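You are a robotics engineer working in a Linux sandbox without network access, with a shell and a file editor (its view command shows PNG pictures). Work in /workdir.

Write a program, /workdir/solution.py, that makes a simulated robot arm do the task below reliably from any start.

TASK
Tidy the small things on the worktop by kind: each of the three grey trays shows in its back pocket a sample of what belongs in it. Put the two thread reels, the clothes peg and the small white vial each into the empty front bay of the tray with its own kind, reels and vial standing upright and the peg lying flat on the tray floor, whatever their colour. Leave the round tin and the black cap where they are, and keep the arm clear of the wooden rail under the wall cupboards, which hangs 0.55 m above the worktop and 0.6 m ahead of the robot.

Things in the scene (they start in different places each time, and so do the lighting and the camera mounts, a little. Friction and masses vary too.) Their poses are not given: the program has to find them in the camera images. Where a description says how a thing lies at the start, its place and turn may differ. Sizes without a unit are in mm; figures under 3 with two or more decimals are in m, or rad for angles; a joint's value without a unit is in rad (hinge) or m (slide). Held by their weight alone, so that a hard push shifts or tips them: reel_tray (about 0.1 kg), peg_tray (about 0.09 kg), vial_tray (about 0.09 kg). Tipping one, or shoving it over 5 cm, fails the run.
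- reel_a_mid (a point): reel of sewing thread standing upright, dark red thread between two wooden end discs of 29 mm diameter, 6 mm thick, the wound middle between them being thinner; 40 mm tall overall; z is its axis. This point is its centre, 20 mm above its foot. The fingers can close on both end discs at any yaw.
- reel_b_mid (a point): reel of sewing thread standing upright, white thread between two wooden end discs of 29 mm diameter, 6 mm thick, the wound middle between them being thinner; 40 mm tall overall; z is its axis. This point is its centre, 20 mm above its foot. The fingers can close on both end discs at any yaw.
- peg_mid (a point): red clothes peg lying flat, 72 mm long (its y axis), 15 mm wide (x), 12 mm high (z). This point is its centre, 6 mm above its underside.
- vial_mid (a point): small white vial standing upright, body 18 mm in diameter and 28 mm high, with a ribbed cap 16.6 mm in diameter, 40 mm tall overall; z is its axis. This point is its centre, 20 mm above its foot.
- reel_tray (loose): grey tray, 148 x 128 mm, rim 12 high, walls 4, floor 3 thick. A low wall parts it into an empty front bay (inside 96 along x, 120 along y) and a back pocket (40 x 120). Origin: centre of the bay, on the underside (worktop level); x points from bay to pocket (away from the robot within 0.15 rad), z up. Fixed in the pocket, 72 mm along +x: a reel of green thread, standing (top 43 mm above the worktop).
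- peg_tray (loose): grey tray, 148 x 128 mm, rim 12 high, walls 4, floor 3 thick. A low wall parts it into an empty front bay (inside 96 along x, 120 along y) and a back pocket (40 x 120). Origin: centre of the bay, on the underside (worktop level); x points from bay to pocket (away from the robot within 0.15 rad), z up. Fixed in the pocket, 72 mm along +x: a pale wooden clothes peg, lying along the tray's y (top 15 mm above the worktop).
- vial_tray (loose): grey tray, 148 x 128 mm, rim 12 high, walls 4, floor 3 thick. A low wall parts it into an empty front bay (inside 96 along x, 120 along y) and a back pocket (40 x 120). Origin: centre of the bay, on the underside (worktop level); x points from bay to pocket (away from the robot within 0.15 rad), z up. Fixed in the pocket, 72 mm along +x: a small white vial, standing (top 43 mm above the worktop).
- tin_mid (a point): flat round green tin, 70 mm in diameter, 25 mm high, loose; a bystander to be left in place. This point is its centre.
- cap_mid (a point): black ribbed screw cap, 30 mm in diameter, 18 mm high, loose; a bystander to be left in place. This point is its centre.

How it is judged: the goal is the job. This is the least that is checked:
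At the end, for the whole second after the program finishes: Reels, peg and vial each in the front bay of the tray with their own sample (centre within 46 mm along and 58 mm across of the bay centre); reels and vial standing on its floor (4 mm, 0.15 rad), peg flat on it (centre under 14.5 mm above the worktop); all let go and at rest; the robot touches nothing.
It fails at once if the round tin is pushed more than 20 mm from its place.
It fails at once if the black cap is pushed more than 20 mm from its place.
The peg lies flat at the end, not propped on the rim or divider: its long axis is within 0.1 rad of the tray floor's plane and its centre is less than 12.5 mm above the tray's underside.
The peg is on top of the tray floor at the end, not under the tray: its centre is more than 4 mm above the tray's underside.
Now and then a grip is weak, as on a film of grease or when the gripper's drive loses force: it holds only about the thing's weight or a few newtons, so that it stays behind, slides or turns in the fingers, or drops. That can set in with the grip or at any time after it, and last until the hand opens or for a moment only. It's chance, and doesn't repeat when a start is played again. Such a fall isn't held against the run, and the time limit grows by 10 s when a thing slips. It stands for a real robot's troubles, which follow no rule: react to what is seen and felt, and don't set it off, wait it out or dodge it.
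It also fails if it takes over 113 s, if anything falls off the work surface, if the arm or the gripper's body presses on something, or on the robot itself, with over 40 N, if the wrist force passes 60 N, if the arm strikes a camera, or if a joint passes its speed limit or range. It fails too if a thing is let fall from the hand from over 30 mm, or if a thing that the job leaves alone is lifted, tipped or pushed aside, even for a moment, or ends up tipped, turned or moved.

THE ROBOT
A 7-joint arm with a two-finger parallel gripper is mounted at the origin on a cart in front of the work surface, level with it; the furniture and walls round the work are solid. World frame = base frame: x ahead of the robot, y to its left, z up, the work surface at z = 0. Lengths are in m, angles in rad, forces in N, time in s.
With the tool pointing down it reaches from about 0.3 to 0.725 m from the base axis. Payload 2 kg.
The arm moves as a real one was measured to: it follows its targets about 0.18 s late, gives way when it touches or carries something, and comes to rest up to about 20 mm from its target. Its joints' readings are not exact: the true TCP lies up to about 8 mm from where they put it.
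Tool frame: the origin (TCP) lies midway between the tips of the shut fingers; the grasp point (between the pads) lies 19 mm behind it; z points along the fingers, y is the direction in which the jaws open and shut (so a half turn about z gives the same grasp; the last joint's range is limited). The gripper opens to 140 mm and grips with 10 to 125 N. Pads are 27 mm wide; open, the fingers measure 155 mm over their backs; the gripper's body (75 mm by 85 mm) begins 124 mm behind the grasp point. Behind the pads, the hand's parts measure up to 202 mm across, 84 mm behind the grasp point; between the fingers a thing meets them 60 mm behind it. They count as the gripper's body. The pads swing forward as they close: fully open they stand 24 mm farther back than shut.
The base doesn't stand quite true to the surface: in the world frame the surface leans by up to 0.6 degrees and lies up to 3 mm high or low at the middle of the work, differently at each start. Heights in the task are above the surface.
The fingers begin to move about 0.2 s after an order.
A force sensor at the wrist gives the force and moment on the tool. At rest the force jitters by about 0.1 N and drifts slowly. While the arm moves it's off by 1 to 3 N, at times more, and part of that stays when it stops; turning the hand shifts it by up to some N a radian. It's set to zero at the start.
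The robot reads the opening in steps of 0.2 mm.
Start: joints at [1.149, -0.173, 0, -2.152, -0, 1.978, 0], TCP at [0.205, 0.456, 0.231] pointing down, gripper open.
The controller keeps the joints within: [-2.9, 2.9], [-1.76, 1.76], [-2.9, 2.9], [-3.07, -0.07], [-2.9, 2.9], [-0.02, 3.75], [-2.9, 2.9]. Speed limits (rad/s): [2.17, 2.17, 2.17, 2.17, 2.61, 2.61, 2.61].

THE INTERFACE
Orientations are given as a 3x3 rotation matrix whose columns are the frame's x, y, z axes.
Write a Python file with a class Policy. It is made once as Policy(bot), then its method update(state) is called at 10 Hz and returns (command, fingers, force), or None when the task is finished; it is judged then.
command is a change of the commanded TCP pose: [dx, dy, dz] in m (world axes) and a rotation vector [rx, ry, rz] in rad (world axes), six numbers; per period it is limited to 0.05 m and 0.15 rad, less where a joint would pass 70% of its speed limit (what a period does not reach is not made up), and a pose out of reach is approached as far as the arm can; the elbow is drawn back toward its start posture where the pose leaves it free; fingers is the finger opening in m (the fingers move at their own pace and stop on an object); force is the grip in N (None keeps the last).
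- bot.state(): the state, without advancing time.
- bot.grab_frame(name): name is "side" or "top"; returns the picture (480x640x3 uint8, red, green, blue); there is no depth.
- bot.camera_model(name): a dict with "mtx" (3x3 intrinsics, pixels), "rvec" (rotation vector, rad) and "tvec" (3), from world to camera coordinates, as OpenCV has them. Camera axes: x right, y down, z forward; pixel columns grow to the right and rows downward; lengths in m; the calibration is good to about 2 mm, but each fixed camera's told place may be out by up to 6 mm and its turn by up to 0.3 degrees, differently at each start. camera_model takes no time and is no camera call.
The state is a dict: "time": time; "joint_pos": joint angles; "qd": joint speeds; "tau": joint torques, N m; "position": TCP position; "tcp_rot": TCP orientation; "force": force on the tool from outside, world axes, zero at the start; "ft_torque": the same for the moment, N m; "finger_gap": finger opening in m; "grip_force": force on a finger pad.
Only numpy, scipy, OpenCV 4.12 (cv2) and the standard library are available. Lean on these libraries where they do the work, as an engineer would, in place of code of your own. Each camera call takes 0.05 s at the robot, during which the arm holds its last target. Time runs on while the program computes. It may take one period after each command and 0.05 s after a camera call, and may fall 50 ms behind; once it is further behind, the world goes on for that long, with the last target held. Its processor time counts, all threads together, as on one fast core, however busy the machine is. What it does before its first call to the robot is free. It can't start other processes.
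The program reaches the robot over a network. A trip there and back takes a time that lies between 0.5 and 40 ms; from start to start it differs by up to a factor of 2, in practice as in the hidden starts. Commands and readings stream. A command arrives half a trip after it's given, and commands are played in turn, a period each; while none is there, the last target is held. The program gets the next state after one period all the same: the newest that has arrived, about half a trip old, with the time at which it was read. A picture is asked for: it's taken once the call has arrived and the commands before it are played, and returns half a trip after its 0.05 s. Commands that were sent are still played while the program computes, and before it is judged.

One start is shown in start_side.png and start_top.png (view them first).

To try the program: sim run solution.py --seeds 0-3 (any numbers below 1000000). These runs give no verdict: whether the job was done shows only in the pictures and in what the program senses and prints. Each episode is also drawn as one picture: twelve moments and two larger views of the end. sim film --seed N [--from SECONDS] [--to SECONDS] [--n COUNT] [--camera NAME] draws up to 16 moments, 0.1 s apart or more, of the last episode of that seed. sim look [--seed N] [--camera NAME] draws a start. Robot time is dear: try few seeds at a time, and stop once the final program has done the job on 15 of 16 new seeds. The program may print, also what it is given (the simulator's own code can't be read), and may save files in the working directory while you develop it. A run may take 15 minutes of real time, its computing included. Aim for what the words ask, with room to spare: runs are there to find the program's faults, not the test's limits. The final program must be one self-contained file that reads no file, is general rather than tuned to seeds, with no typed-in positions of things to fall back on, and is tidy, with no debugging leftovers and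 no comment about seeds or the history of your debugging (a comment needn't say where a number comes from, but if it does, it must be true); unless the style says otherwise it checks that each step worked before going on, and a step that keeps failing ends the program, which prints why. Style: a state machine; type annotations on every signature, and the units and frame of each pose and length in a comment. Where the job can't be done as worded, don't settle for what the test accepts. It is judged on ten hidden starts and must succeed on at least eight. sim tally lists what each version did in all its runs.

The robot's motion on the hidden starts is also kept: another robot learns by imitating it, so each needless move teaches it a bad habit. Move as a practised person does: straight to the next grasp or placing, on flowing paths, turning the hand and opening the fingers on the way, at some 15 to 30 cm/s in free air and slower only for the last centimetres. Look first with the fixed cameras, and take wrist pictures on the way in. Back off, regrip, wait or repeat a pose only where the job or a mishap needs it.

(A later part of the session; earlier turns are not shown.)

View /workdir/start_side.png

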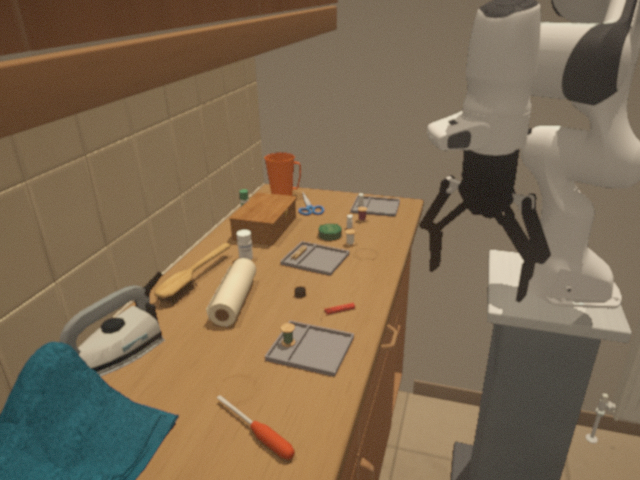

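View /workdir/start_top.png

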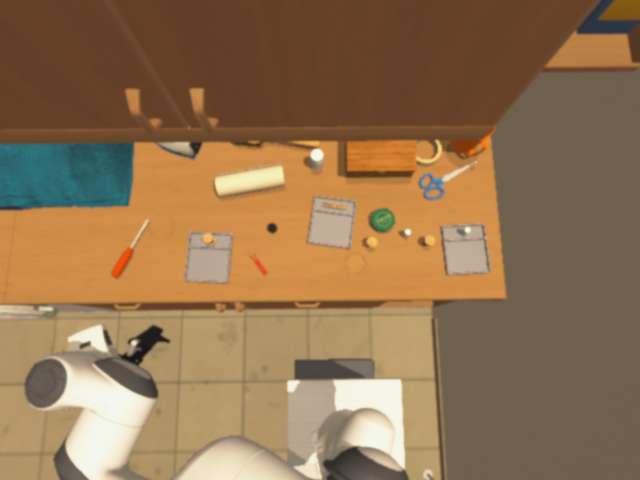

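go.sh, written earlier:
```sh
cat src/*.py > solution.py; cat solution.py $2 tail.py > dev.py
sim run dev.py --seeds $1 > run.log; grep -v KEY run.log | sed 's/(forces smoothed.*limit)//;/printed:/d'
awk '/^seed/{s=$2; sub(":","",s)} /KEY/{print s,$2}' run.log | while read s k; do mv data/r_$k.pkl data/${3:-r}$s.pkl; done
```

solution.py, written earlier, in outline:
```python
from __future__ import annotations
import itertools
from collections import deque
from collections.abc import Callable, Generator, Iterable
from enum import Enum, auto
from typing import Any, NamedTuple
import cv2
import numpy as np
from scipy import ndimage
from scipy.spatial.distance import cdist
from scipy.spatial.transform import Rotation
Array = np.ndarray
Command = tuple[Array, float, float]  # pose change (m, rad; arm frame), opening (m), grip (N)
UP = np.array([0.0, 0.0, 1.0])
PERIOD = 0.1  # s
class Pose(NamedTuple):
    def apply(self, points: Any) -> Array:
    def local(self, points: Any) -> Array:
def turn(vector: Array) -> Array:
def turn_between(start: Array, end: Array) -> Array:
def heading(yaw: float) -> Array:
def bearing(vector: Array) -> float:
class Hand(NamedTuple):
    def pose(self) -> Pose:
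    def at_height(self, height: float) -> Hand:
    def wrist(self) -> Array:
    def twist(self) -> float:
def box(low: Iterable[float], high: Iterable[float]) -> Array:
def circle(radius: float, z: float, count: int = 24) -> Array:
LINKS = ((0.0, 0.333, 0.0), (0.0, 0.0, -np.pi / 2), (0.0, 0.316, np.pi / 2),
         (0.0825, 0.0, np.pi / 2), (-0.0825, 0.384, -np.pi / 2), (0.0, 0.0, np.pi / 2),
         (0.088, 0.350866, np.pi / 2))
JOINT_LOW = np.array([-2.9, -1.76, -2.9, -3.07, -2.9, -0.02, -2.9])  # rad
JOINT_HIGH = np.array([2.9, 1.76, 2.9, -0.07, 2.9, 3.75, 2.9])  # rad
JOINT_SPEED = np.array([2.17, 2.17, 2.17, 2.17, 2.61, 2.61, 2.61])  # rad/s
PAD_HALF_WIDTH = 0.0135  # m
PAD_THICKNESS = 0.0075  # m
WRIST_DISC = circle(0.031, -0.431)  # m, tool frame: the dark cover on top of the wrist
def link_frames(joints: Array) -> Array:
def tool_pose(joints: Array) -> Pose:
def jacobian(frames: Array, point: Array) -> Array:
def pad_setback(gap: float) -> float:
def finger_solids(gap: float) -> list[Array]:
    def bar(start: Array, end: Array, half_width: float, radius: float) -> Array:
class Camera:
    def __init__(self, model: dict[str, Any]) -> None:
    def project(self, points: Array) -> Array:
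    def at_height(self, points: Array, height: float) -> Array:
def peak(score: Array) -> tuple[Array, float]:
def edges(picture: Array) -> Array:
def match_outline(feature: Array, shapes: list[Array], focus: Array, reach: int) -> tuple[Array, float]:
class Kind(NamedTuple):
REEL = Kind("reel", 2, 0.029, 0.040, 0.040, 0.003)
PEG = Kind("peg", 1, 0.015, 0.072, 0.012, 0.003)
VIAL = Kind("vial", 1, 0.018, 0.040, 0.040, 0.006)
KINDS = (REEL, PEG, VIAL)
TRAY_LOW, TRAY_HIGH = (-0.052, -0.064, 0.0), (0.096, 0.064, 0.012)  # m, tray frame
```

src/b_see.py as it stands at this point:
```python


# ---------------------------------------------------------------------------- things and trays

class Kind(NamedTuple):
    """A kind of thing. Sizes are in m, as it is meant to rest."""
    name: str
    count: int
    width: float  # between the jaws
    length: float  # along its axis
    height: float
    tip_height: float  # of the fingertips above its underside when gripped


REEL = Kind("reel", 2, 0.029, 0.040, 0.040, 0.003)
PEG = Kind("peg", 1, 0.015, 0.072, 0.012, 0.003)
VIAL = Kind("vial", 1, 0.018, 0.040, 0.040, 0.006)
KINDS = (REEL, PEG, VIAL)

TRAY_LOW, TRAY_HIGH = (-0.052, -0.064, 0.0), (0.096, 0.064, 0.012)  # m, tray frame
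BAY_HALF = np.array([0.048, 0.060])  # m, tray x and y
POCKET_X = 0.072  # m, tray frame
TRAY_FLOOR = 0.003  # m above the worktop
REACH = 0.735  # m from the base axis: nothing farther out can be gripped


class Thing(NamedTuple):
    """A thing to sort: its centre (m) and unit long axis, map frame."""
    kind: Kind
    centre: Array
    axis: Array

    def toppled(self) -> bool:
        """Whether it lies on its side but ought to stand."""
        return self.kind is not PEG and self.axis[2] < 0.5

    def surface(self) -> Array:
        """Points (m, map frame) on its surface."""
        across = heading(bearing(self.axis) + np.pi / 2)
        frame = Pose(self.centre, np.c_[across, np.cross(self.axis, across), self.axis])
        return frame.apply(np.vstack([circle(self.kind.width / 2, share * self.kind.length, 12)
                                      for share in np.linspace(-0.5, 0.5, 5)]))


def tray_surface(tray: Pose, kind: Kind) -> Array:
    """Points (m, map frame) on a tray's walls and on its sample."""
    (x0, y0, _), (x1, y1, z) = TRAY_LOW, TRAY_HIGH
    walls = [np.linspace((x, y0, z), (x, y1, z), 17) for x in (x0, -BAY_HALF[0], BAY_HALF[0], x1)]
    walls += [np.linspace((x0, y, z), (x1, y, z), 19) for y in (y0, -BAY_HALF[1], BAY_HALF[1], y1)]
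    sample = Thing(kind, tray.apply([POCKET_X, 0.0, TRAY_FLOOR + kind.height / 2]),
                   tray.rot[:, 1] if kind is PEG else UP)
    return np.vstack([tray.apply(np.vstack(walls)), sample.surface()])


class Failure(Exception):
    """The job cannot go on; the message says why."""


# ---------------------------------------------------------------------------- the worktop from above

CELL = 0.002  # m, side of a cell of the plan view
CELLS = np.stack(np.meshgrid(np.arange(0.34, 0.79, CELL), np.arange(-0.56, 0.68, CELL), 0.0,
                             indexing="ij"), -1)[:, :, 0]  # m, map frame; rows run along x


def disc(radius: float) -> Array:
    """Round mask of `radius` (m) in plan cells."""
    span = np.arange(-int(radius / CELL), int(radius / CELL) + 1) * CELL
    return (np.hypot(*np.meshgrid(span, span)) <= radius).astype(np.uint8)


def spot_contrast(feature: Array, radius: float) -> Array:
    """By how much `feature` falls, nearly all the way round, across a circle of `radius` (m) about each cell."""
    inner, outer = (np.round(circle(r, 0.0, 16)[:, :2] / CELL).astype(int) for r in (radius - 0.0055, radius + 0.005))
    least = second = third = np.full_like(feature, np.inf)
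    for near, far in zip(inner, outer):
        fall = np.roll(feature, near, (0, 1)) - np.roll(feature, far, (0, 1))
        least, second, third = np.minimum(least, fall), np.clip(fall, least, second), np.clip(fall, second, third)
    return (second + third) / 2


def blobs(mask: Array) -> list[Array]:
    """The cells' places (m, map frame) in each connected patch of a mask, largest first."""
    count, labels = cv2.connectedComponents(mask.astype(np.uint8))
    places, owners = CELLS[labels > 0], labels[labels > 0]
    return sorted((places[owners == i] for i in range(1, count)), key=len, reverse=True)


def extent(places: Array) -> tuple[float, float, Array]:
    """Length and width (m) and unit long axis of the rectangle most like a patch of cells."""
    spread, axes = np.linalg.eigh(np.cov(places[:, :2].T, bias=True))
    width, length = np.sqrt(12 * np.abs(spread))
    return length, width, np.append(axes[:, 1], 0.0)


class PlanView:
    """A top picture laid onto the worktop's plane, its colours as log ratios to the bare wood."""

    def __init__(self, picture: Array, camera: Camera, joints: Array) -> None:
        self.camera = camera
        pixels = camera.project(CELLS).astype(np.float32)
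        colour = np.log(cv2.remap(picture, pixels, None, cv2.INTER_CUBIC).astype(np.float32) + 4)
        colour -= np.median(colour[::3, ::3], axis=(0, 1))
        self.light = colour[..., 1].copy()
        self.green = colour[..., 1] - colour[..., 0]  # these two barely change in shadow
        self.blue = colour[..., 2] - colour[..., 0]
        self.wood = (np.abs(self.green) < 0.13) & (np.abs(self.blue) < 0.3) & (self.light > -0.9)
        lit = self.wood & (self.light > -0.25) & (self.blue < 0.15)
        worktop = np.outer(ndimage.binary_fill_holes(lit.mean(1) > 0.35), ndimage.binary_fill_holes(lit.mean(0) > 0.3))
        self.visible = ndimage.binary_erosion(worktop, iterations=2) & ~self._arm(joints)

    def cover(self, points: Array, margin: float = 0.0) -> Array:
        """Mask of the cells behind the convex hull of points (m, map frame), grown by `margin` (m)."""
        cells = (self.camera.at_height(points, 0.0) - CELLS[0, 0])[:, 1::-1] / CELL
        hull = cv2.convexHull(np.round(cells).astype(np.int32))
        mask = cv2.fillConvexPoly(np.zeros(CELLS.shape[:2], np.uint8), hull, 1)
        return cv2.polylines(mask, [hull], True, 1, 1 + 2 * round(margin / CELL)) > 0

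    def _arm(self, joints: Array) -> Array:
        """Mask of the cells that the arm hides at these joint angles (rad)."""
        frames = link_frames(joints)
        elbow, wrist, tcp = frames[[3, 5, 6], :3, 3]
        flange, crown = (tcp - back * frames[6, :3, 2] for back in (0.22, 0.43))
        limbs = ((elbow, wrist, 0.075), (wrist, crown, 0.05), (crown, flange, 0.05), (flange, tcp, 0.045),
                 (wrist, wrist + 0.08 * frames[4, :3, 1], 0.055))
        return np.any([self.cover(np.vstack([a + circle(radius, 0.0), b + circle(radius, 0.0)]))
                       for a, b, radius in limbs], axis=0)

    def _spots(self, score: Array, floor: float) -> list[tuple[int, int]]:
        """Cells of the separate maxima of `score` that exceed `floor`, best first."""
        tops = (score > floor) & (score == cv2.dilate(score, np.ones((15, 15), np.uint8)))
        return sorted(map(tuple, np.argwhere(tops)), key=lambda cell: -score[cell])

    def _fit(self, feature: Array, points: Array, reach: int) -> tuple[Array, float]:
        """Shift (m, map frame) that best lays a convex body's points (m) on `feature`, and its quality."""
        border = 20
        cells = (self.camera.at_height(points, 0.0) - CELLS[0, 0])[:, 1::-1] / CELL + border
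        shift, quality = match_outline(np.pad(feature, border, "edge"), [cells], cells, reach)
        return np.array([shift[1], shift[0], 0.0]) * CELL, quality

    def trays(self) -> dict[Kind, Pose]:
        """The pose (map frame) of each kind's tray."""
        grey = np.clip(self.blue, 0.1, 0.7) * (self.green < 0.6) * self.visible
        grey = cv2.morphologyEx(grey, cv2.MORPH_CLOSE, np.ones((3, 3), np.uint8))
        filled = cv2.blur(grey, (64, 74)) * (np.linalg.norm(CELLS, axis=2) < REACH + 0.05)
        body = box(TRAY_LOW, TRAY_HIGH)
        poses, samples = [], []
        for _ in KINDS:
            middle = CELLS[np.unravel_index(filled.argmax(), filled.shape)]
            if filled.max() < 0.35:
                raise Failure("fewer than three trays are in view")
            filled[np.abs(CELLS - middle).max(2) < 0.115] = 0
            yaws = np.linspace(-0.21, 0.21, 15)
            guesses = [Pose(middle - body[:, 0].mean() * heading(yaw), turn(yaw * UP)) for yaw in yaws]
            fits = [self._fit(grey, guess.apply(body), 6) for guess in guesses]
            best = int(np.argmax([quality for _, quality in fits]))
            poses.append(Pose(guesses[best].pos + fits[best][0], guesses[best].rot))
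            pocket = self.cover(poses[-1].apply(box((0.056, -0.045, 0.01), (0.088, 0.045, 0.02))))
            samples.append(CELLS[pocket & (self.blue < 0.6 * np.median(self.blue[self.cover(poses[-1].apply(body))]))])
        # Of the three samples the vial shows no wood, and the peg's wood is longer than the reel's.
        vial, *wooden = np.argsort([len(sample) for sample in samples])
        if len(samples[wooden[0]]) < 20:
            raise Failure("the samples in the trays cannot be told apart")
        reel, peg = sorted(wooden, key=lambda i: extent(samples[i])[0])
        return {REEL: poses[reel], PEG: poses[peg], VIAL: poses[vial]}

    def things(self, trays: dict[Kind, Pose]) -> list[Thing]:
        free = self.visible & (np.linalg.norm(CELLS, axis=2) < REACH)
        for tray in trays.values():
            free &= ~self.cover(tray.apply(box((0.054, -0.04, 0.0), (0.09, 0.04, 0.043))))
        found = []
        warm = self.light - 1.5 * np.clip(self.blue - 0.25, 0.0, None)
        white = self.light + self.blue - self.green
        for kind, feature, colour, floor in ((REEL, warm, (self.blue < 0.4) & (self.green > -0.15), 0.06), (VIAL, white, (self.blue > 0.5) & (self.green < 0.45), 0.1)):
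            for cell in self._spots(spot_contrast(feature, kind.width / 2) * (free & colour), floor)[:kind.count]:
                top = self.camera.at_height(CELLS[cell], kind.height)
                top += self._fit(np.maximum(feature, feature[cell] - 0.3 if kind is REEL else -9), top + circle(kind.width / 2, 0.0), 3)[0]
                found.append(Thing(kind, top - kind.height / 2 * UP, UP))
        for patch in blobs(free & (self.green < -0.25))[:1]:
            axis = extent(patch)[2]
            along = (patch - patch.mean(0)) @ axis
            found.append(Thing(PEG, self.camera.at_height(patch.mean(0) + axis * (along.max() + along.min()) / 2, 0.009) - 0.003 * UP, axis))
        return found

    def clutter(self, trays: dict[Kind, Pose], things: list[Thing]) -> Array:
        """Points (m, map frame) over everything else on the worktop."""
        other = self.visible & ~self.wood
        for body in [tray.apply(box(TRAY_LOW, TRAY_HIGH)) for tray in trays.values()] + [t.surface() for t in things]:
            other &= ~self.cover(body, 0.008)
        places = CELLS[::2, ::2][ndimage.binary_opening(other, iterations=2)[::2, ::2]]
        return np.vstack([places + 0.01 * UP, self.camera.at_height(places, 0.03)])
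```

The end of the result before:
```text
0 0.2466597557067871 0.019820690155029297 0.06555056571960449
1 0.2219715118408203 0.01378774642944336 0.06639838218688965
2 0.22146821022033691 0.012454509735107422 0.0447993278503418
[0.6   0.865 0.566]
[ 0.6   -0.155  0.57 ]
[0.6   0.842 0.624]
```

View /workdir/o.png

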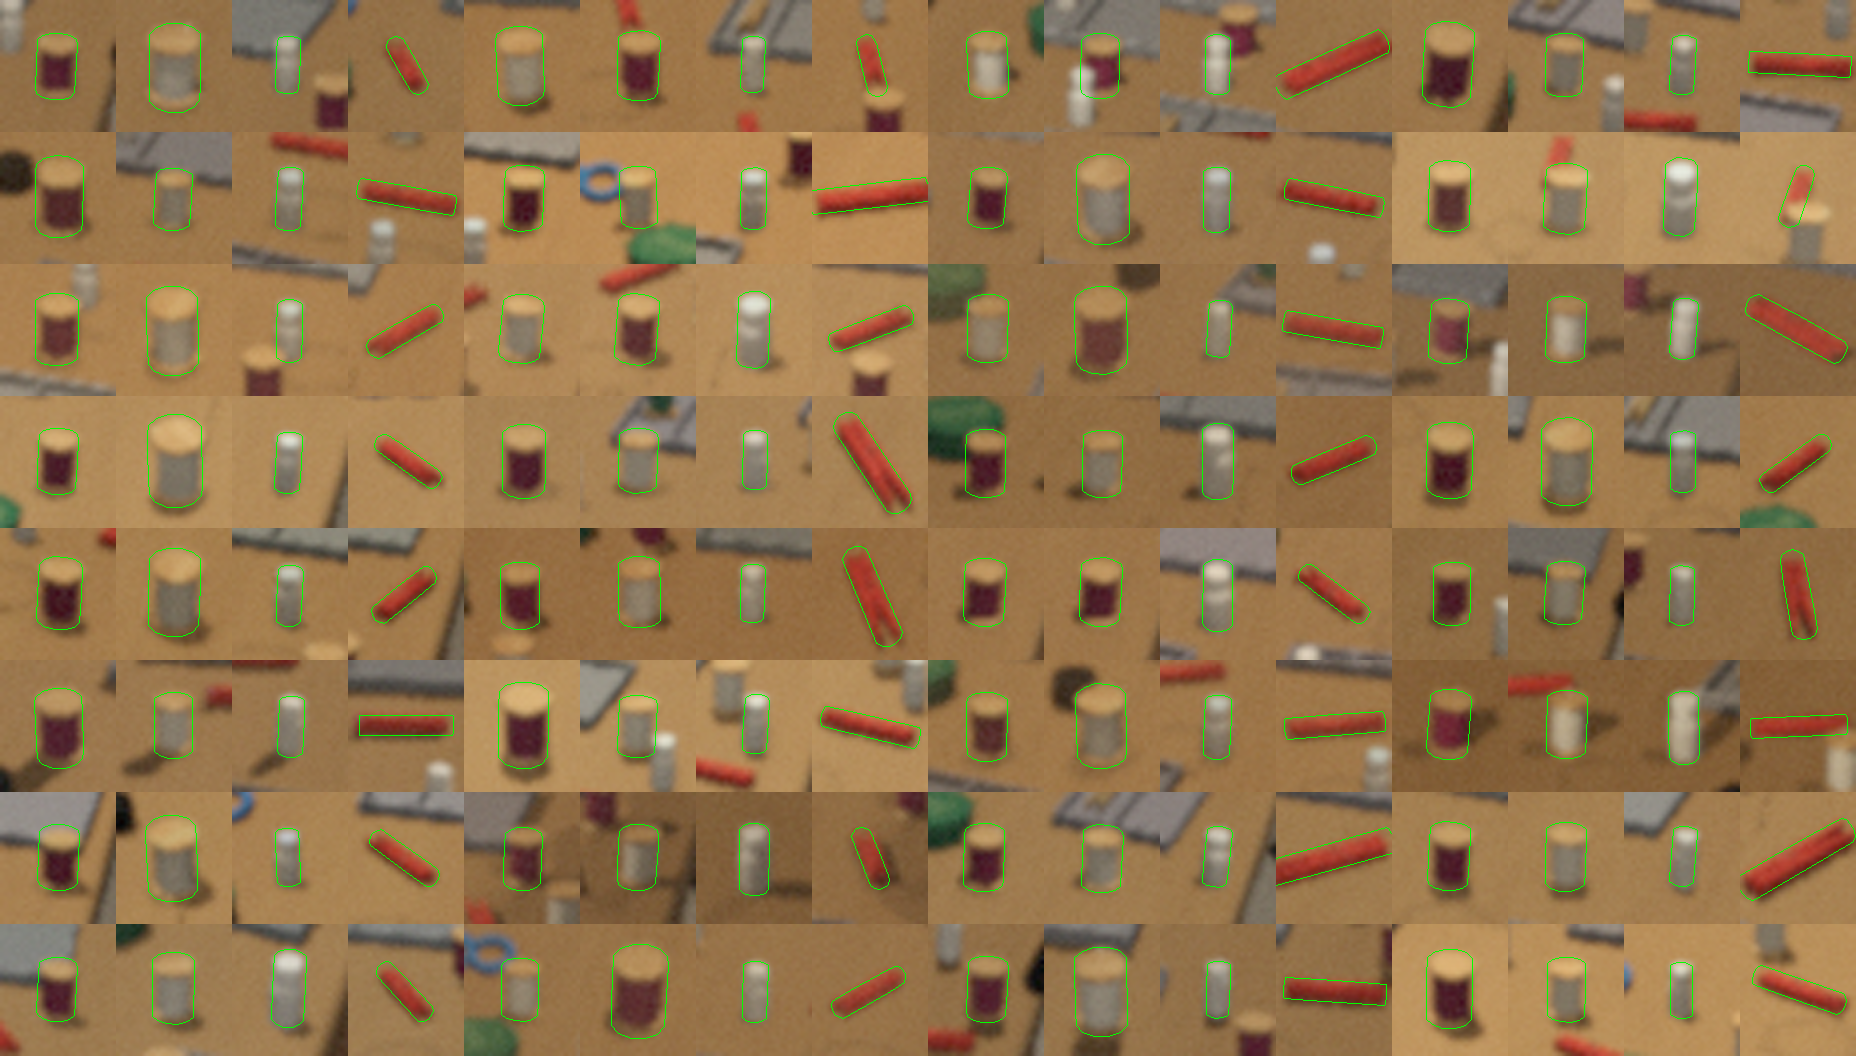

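```bash
cd /workdir; python3 - <<'E'
s=open('src/b_see.py').read()
a=s.index('        tops = (score > floor)');b=s.index('    def _fit')
s=s[:a]+'''        labels, count = ndimage.label(ndimage.binary_dilation(score > floor, iterations=2))
        return sorted(ndimage.maximum_position(score, labels, range(1, count + 1)), key=lambda cell: -score[cell])

'''+s[b:]
open('src/b_see.py','w').write(s)
E
cat > x_touch.py <<'E'

class Policy(Policy):
    def _reach(s):
        arm=s.arm;s.L['touch']=[];arm.opening=0.04
        for tray,yaw in zip(sorted(s.scene.trays.values(),key=lambda t:-t.pos[1]),(1.3,0.4,-1.0)):
            g=Hand(tray.pos+0.02*UP,yaw);path=arc(arm.hand,g)
            for left,h in zip(range(len(path),0,-1),path):
                s.ph='move'
                if left in(13,5):s._picture('side')
                if left in(15,):s._picture('top')
                yield arm.command(h)
            for _ in range(4):yield arm.hold()
            s.ph='still';s._picture('side');s._picture('top');f=arm.state['force'][2];z=.02;o=[]
            while arm.state['force'][2]-f<4 and z>-.02:
                z-=.0015;yield arm.command(g.at_height(z));o.append((round(z*1e3,1),round(float(arm.position()[2])*1e3,1),round(float(arm.state['force'][2]-f),1)))
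            print(o[-6:],arm.shift*1e3,arm.state['position'][2]);s.L['touch'].append(arm.state)
        for h in arc(arm.hand,g):yield arm.command(h);break
        return Phase.DONE
E
bash go.sh 0-4 x_touch.py t
```

```text
seed 0: ran (16.75 s, 0.17 s of it while the program computed)
  peaks : {'wrist_N': 7.59, 'joint_speed': 0.37}
    [(-1.0, 5.0, 0.5), (-2.5, 4.1, 0.7), (-4.0, 3.1, 0.5), (-5.5, 1.6, 0.6), (-7.0, 0.7, 2.6), (-8.5, 0.6, 4.4)] [-2.9  1.6 10.7] 0.011313103966372504
    [(3.5, 6.2, 0.0), (2.0, 4.9, 0.1), (0.5, 3.5, 0.0), (-1.0, 2.0, 0.3), (-2.5, 1.0, 3.5), (-4.0, 1.0, 4.2)] [1.  0.3 6. ] 0.006974988538746198
    [(2.0, 7.2, -0.1), (0.5, 6.4, -0.2), (-1.0, 5.6, -0.3), (-2.5, 4.7, 0.4), (-4.0, 3.4, 0.1), (-5.5, 1.8, 9.3)] [ 2.2 -3.2  4. ] 0.005751462307400913
    Done: every thing was seen resting in its bay.
seed 1: ran (16.82 s, 0.16 s of it while the program computed)
  peaks : {'wrist_N': 10.22, 'joint_speed': 0.26}
    [(0.5, 7.5, -0.2), (-1.0, 6.5, 0.0), (-2.5, 4.7, -0.1), (-4.0, 2.3, -0.1), (-5.5, -0.4, -0.3), (-7.0, -1.2, 5.8)] [ 6.6 -2.2  6.7] 0.0055054435363300555
    [(-1.0, 6.0, 0.2), (-2.5, 4.9, 0.0), (-4.0, 3.2, 0.7), (-5.5, 0.7, 0.0), (-7.0, -1.2, 0.9), (-8.5, -1.3, 4.0)] [ 7.1 -4.2  6.1] 0.004816852246462153
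    [(-1.0, 4.4, 0.4), (-2.5, 3.6, 0.3), (-4.0, 2.8, 0.2), (-5.5, 1.9, 0.6), (-7.0, 1.0, 2.8), (-8.5, 0.9, 5.8)] [ 6.1 -6.8  5.3] 0.006259579143420787
    Done: every thing was seen resting in its bay.
seed 2: ran (16.62 s, 0.16 s of it while the program computed)
  peaks : {'wrist_N': 6.82, 'joint_speed': 0.29}
    [(-1.0, 6.1, 0.8), (-2.5, 5.0, 1.0), (-4.0, 3.2, 0.9), (-5.5, 0.7, 0.1), (-7.0, -0.6, 1.1), (-8.5, -0.8, 4.2)] [0.3 2.  7.7] 0.00694084615091348
    [(0.5, 3.4, 0.7), (-1.0, 2.0, 0.3), (-2.5, 0.5, -0.1), (-4.0, -1.0, 0.3), (-5.5, -1.3, 3.7), (-7.0, -1.3, 4.5)] [3.6 0.2 4.3] 0.0030129048313668784
    [(0.5, 6.6, 0.2), (-1.0, 5.9, 0.1), (-2.5, 5.0, -0.1), (-4.0, 3.4, 0.0), (-5.5, 1.1, 0.1), (-7.0, -1.4, 20.7)] [ 4.8 -2.1  3.1] 0.0017022089816680422
    Done: every thing was seen resting in its bay.
seed 3: ran (17.13 s, 0.17 s of it while the program computed)
  peaks : {'wrist_N': 9.14, 'joint_speed': 0.28}
    [(-1.0, 5.4, 0.8), (-2.5, 4.6, 0.7), (-4.0, 3.4, 0.1), (-5.5, 1.5, 0.4), (-7.0, 0.4, 1.4), (-8.5, 0.2, 4.1)] [4.7 7.  4.1] 0.0042887323051040115
    [(0.5, 3.4, 0.2), (-1.0, 2.0, -0.2), (-2.5, 0.4, -0.3), (-4.0, -1.1, -0.4), (-5.5, -1.3, 3.0), (-7.0, -1.4, 4.2)] [5.9 4.1 3.8] 0.0024798992347541578
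    [(-2.5, 4.5, 0.5), (-4.0, 3.3, 0.4), (-5.5, 1.4, 0.3), (-7.0, -1.1, 0.5), (-8.5, -2.5, 1.4), (-10.0, -2.7, 5.7)] [5.4 1.6 4.6] 0.0019280910977366623
    Done: every thing was seen resting in its bay.
seed 4: ran (16.46 s, 0.19 s of it while the program computed)
  peaks : {'wrist_N': 6.63, 'joint_speed': 0.35}
    [(-2.5, 4.9, 0.6), (-4.0, 3.0, 1.0), (-5.5, 0.5, 0.2), (-7.0, -1.4, 1.3), (-8.5, -1.5, 4.0), (-10.0, -1.5, 5.1)] [7.9 3.4 9.6] 0.008124263765935481
    [(3.5, 6.3, 1.1), (2.0, 4.9, 0.5), (0.5, 3.5, 0.5), (-1.0, 2.0, 0.7), (-2.5, 0.5, 0.2), (-4.0, 0.2, 5.6)] [9.5 1.8 7.6] 0.007844734938068292
    [(3.5, 7.5, 0.3), (2.0, 6.7, 0.3), (0.5, 5.8, 0.3), (-1.0, 4.9, 0.2), (-2.5, 4.0, -0.0), (-4.0, 3.6, 4.8)] [10.3 -3.2  6.2] 0.009830606853636705
    Done: every thing was seen resting in its bay.
seed 0 drawn, picture: /workdir/pics/film_38_0.png
seed 1 drawn, picture: /workdir/pics/film_38_1.png
seed 2 drawn, picture: /workdir/pics/film_38_2.png
seed 3 drawn, picture: /workdir/pics/film_38_3.png
seed 4 drawn, picture: /workdir/pics/film_38_4.png
5 run
```

```bash
cd /workdir; cat > cal.py <<'E'
import pickle,glob
import solution as S
from solution import *
from scipy.optimize import minimize
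np.set_printoptions(suppress=True,linewidth=200,precision=2)
R=[pickle.load(open(f,'rb')) for f in sorted(glob.glob('data/t[0-9]*.pkl'))]
def dq(x):
    D=circle(x[0]/1e3,0)@turn(np.array([0,x[1]/50,0])).T+[0,0,-.431];t=0
    for L in R:
        c=Camera(L['top_m'])
        for n,p,st,ph in L['pics']:
            if n=='top' and ph in('still','survey'):
                o=c.project(tool_pose(np.append(st['joint_pos'][:6],0)).apply(D));t+=match_outline(-p[...,0].astype('f4'),[o],o,14)[1]
    return -t
r=minimize(dq,[31,5],method='Nelder-Mead',options=dict(maxfev=50,initial_simplex=[[31,0],[30,0],[31,6]]));print('disc',r.x,r.x[1]/50,r.fun/20,dq([31,0])/20)
S.WRIST_DISC=circle(r.x[0]/1e3,0)@turn(np.array([0,r.x[1]/50,0])).T+[0,0,-.431]
# globals: disc xyz, finger z, dt side, dt top, sag
A=np.zeros((7,7));b=np.zeros(7);keep=[]
for L in R:
    top,side=Camera(L['top_m']),Camera(L['side_m']);K=Calibration(top,side);P=K.covariance.copy();rows=[];G=[];y=[];N=[];tag=[]
    T=PlanView(L['pics'][0][1],top,L['pics'][0][2]['joint_pos']).trays()
    def sight(cam,pt,err,sh,noise):
        lens=(cam.project(pt+1e-3*np.eye(3))-cam.project(pt)).T/1e-3;g=np.zeros((3,7))
        if cur!='tray':
            v=jacobian(link_frames(q),pt)[:3]@st['qd']
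            if cur=='top':g[:,:3]=tool_pose(np.append(q[:6],0)).rot;g[:,5]=-v
            else:g[:,3]=tool_pose(q).rot[:,2];g[:,4]=-v
            g[2,6]=-1
        rows.append(lens@(err+K._camera_error(cam,pt)));G.append(lens@g);y.extend(sh);N.extend([noise*(2 if ph=='move' else 1)]*2);tag.append(cur+' '+ph)
    K._sighting=sight;cur='tray';ph='';K.see_trays(L['pics'][1][1],T.values())
    for cur,p,st,ph in L['pics']:
        q=st['joint_pos']
        if ph=='end':continue
        K.see_wrist(p,q) if cur=='top' else K.see_fingers(p,q,st['finger_gap'])
    for st in L['touch']:
        p=st['position'];rows.append((K._map_error(p)-K._arm_error(st['joint_pos'],p))[2:]*1e3);G.append(np.eye(7)[6:]*1e3);y.append(p[2]*1e3-2);N.append(.5)
    H=np.vstack(rows);G=np.vstack(G);y=np.array(y);W=np.linalg.inv(H@P@H.T+np.diag(np.square(N)));A+=G.T@W@G;b+=G.T@W@y;keep.append((H,G,y,W,P,tag))
g=np.linalg.solve(A,b);print(g*1e3,'+-',np.sqrt(np.diag(np.linalg.inv(A)))*1e3)
for H,G,y,W,P,tag in keep:
    e=y-G@g;s=P@H.T@W@e;r=e-H@s;print('chi',e@W@e/len(e),s*1e3)
    for k in sorted(set(tag)):print('  ',k,[r[2*i:2*i+2].round(1).tolist() for i,t in enumerate(tag) if t==k])
    print('   touch',r[-3:])
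E
python3 cal.py
```

```text
disc [32.61 -8.03] -0.16051932334899902 -0.8086437106132507 -0.7447878837585449
[ 4.97  4.29  9.61  0.28 51.16 50.54  3.04] +- [1.38 0.81 2.75 0.74 3.23 2.57 1.15]
chi 0.3667653835689095 [-1.16 -0.18 -2.18 -0.21  1.18  1.95  2.23 -1.24  3.79 -0.97 -1.88 -0.97  1.63  4.25  2.35 -0.1   1.25  0.85 -0.   -0.11  0.14  6.42 -0.12  0.16 -0.21]
   side move [[-0.4, -0.4], [0.5, -0.1], [-0.2, 0.1], [0.1, -0.0], [0.2, -0.3], [-0.2, -0.0]]
   side still [[0.2, 0.5], [-0.0, -0.4], [-0.1, -0.4]]
   side survey [[-0.1, 0.2]]
   top move [[-1.0, 1.0], [0.4, -0.3], [0.3, 0.2]]
   top still [[0.3, -0.1], [0.1, 0.2], [0.0, 0.0]]
   top survey [[-0.1, -0.3]]
   tray  [[-0.1, 0.4], [0.0, 0.1], [0.1, -0.2]]
   touch [ 0.14 -0.34  0.22]
chi 0.33615702770101136 [ 2.95 -3.15  1.38 -2.57 -1.89 -0.73  1.64  1.03  0.56  1.39  0.58  1.29  2.13  0.31  1.58 -1.15  0.16  0.91  0.   -0.16 -4.47 -1.03 -0.09 -0.18  0.08]
   side move [[-0.1, -0.3], [-0.0, -0.0], [0.0, -0.4], [0.1, 1.8], [0.3, -0.4], [-0.3, -0.1]]
   side still [[-0.1, -0.5], [0.0, -0.2], [-0.1, -0.2]]
   side survey [[0.1, 0.4]]
   top move [[0.1, 0.1], [0.2, -0.0], [0.1, 0.2]]
   top still [[0.0, 0.1], [-0.2, 0.2], [-0.4, 0.1]]
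   top survey [[-0.1, 0.1]]
   tray  [[0.1, 0.2], [-0.0, 0.2], [-0.0, -0.1]]
   touch [ 0.1  -0.26  0.2 ]
chi 0.44548562619925286 [-1.65 -0.87 -2.32  0.24  0.37  0.56 -0.78 -2.26  4.19 -1.83  2.5  -2.5   2.13  1.68  2.17  0.95  0.75  0.46  0.   -1.8   0.61  7.48 -0.24 -0.06  0.  ]
   side move [[0.9, -1.4], [0.4, -0.3], [-0.1, -0.1], [-0.2, 0.1], [0.0, -0.5], [-0.2, -0.3]]
   side still [[-0.1, -0.1], [0.1, -0.1], [-0.3, -0.3]]
   side survey [[-0.0, 0.7]]
   top move [[-0.1, 0.2], [-0.3, -0.3], [0.0, 0.0]]
   top still [[-0.0, -0.5], [-0.1, -0.0], [-0.1, -0.2]]
   top survey [[-0.2, -0.0]]
   tray  [[-0.1, -0.1], [-0.1, 0.3], [-0.1, 0.3]]
   touch [ 0.26 -0.45  0.21]
chi 0.33124583172650807 [-0.42  0.94 -0.87  2.85 -1.45 -1.26  1.66 -2.22  0.04  4.24  1.85  1.37  2.    0.91  2.16  1.16  0.69 -0.23 -0.   -2.13 -0.74  2.57 -0.61 -0.08  0.26]
   side move [[-0.1, -0.3], [0.5, 0.3], [0.2, -0.4], [0.0, -0.5], [0.2, -0.4], [-0.3, 0.3]]
   side still [[0.1, 0.1], [0.0, -0.3], [-0.0, -0.2]]
   side survey [[0.0, 0.4]]
   top move [[0.3, -0.3], [0.1, -0.1], [-0.0, -0.3]]
   top still [[0.3, -0.2], [0.0, -0.0], [0.0, -0.4]]
   top survey [[-0.5, 0.1]]
   tray  [[0.1, -0.1], [0.0, -0.2], [-0.4, 0.3]]
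   touch [ 0.29 -0.36  0.  ]
chi 0.34167293733070025 [ 3.24 -0.29  2.13 -1.66 -2.29  2.49  1.69  2.16  0.64 -1.52  0.67 -2.39  1.73  2.5   2.15 -2.93  1.84  0.55 -0.    0.93  0.83 -1.63 -0.09  0.06 -0.12]
   side move [[0.4, -0.1], [0.5, -0.1], [0.5, -0.1], [-0.3, -0.7], [-0.2, -0.2], [-0.4, 0.4]]
   side still [[-0.0, -0.2], [-0.2, 0.1], [-0.2, 0.2]]
   side survey [[0.1, 0.3]]
   top move [[0.4, 0.0], [0.9, 0.1], [0.1, 0.4]]
   top still [[0.1, 0.0], [-0.1, 0.3], [-0.2, 0.3]]
   top survey [[0.1, -0.1]]
   tray  [[0.2, -0.3], [0.1, -0.2], [-0.4, 0.4]]
   touch [-0.02 -0.21  0.21]
```

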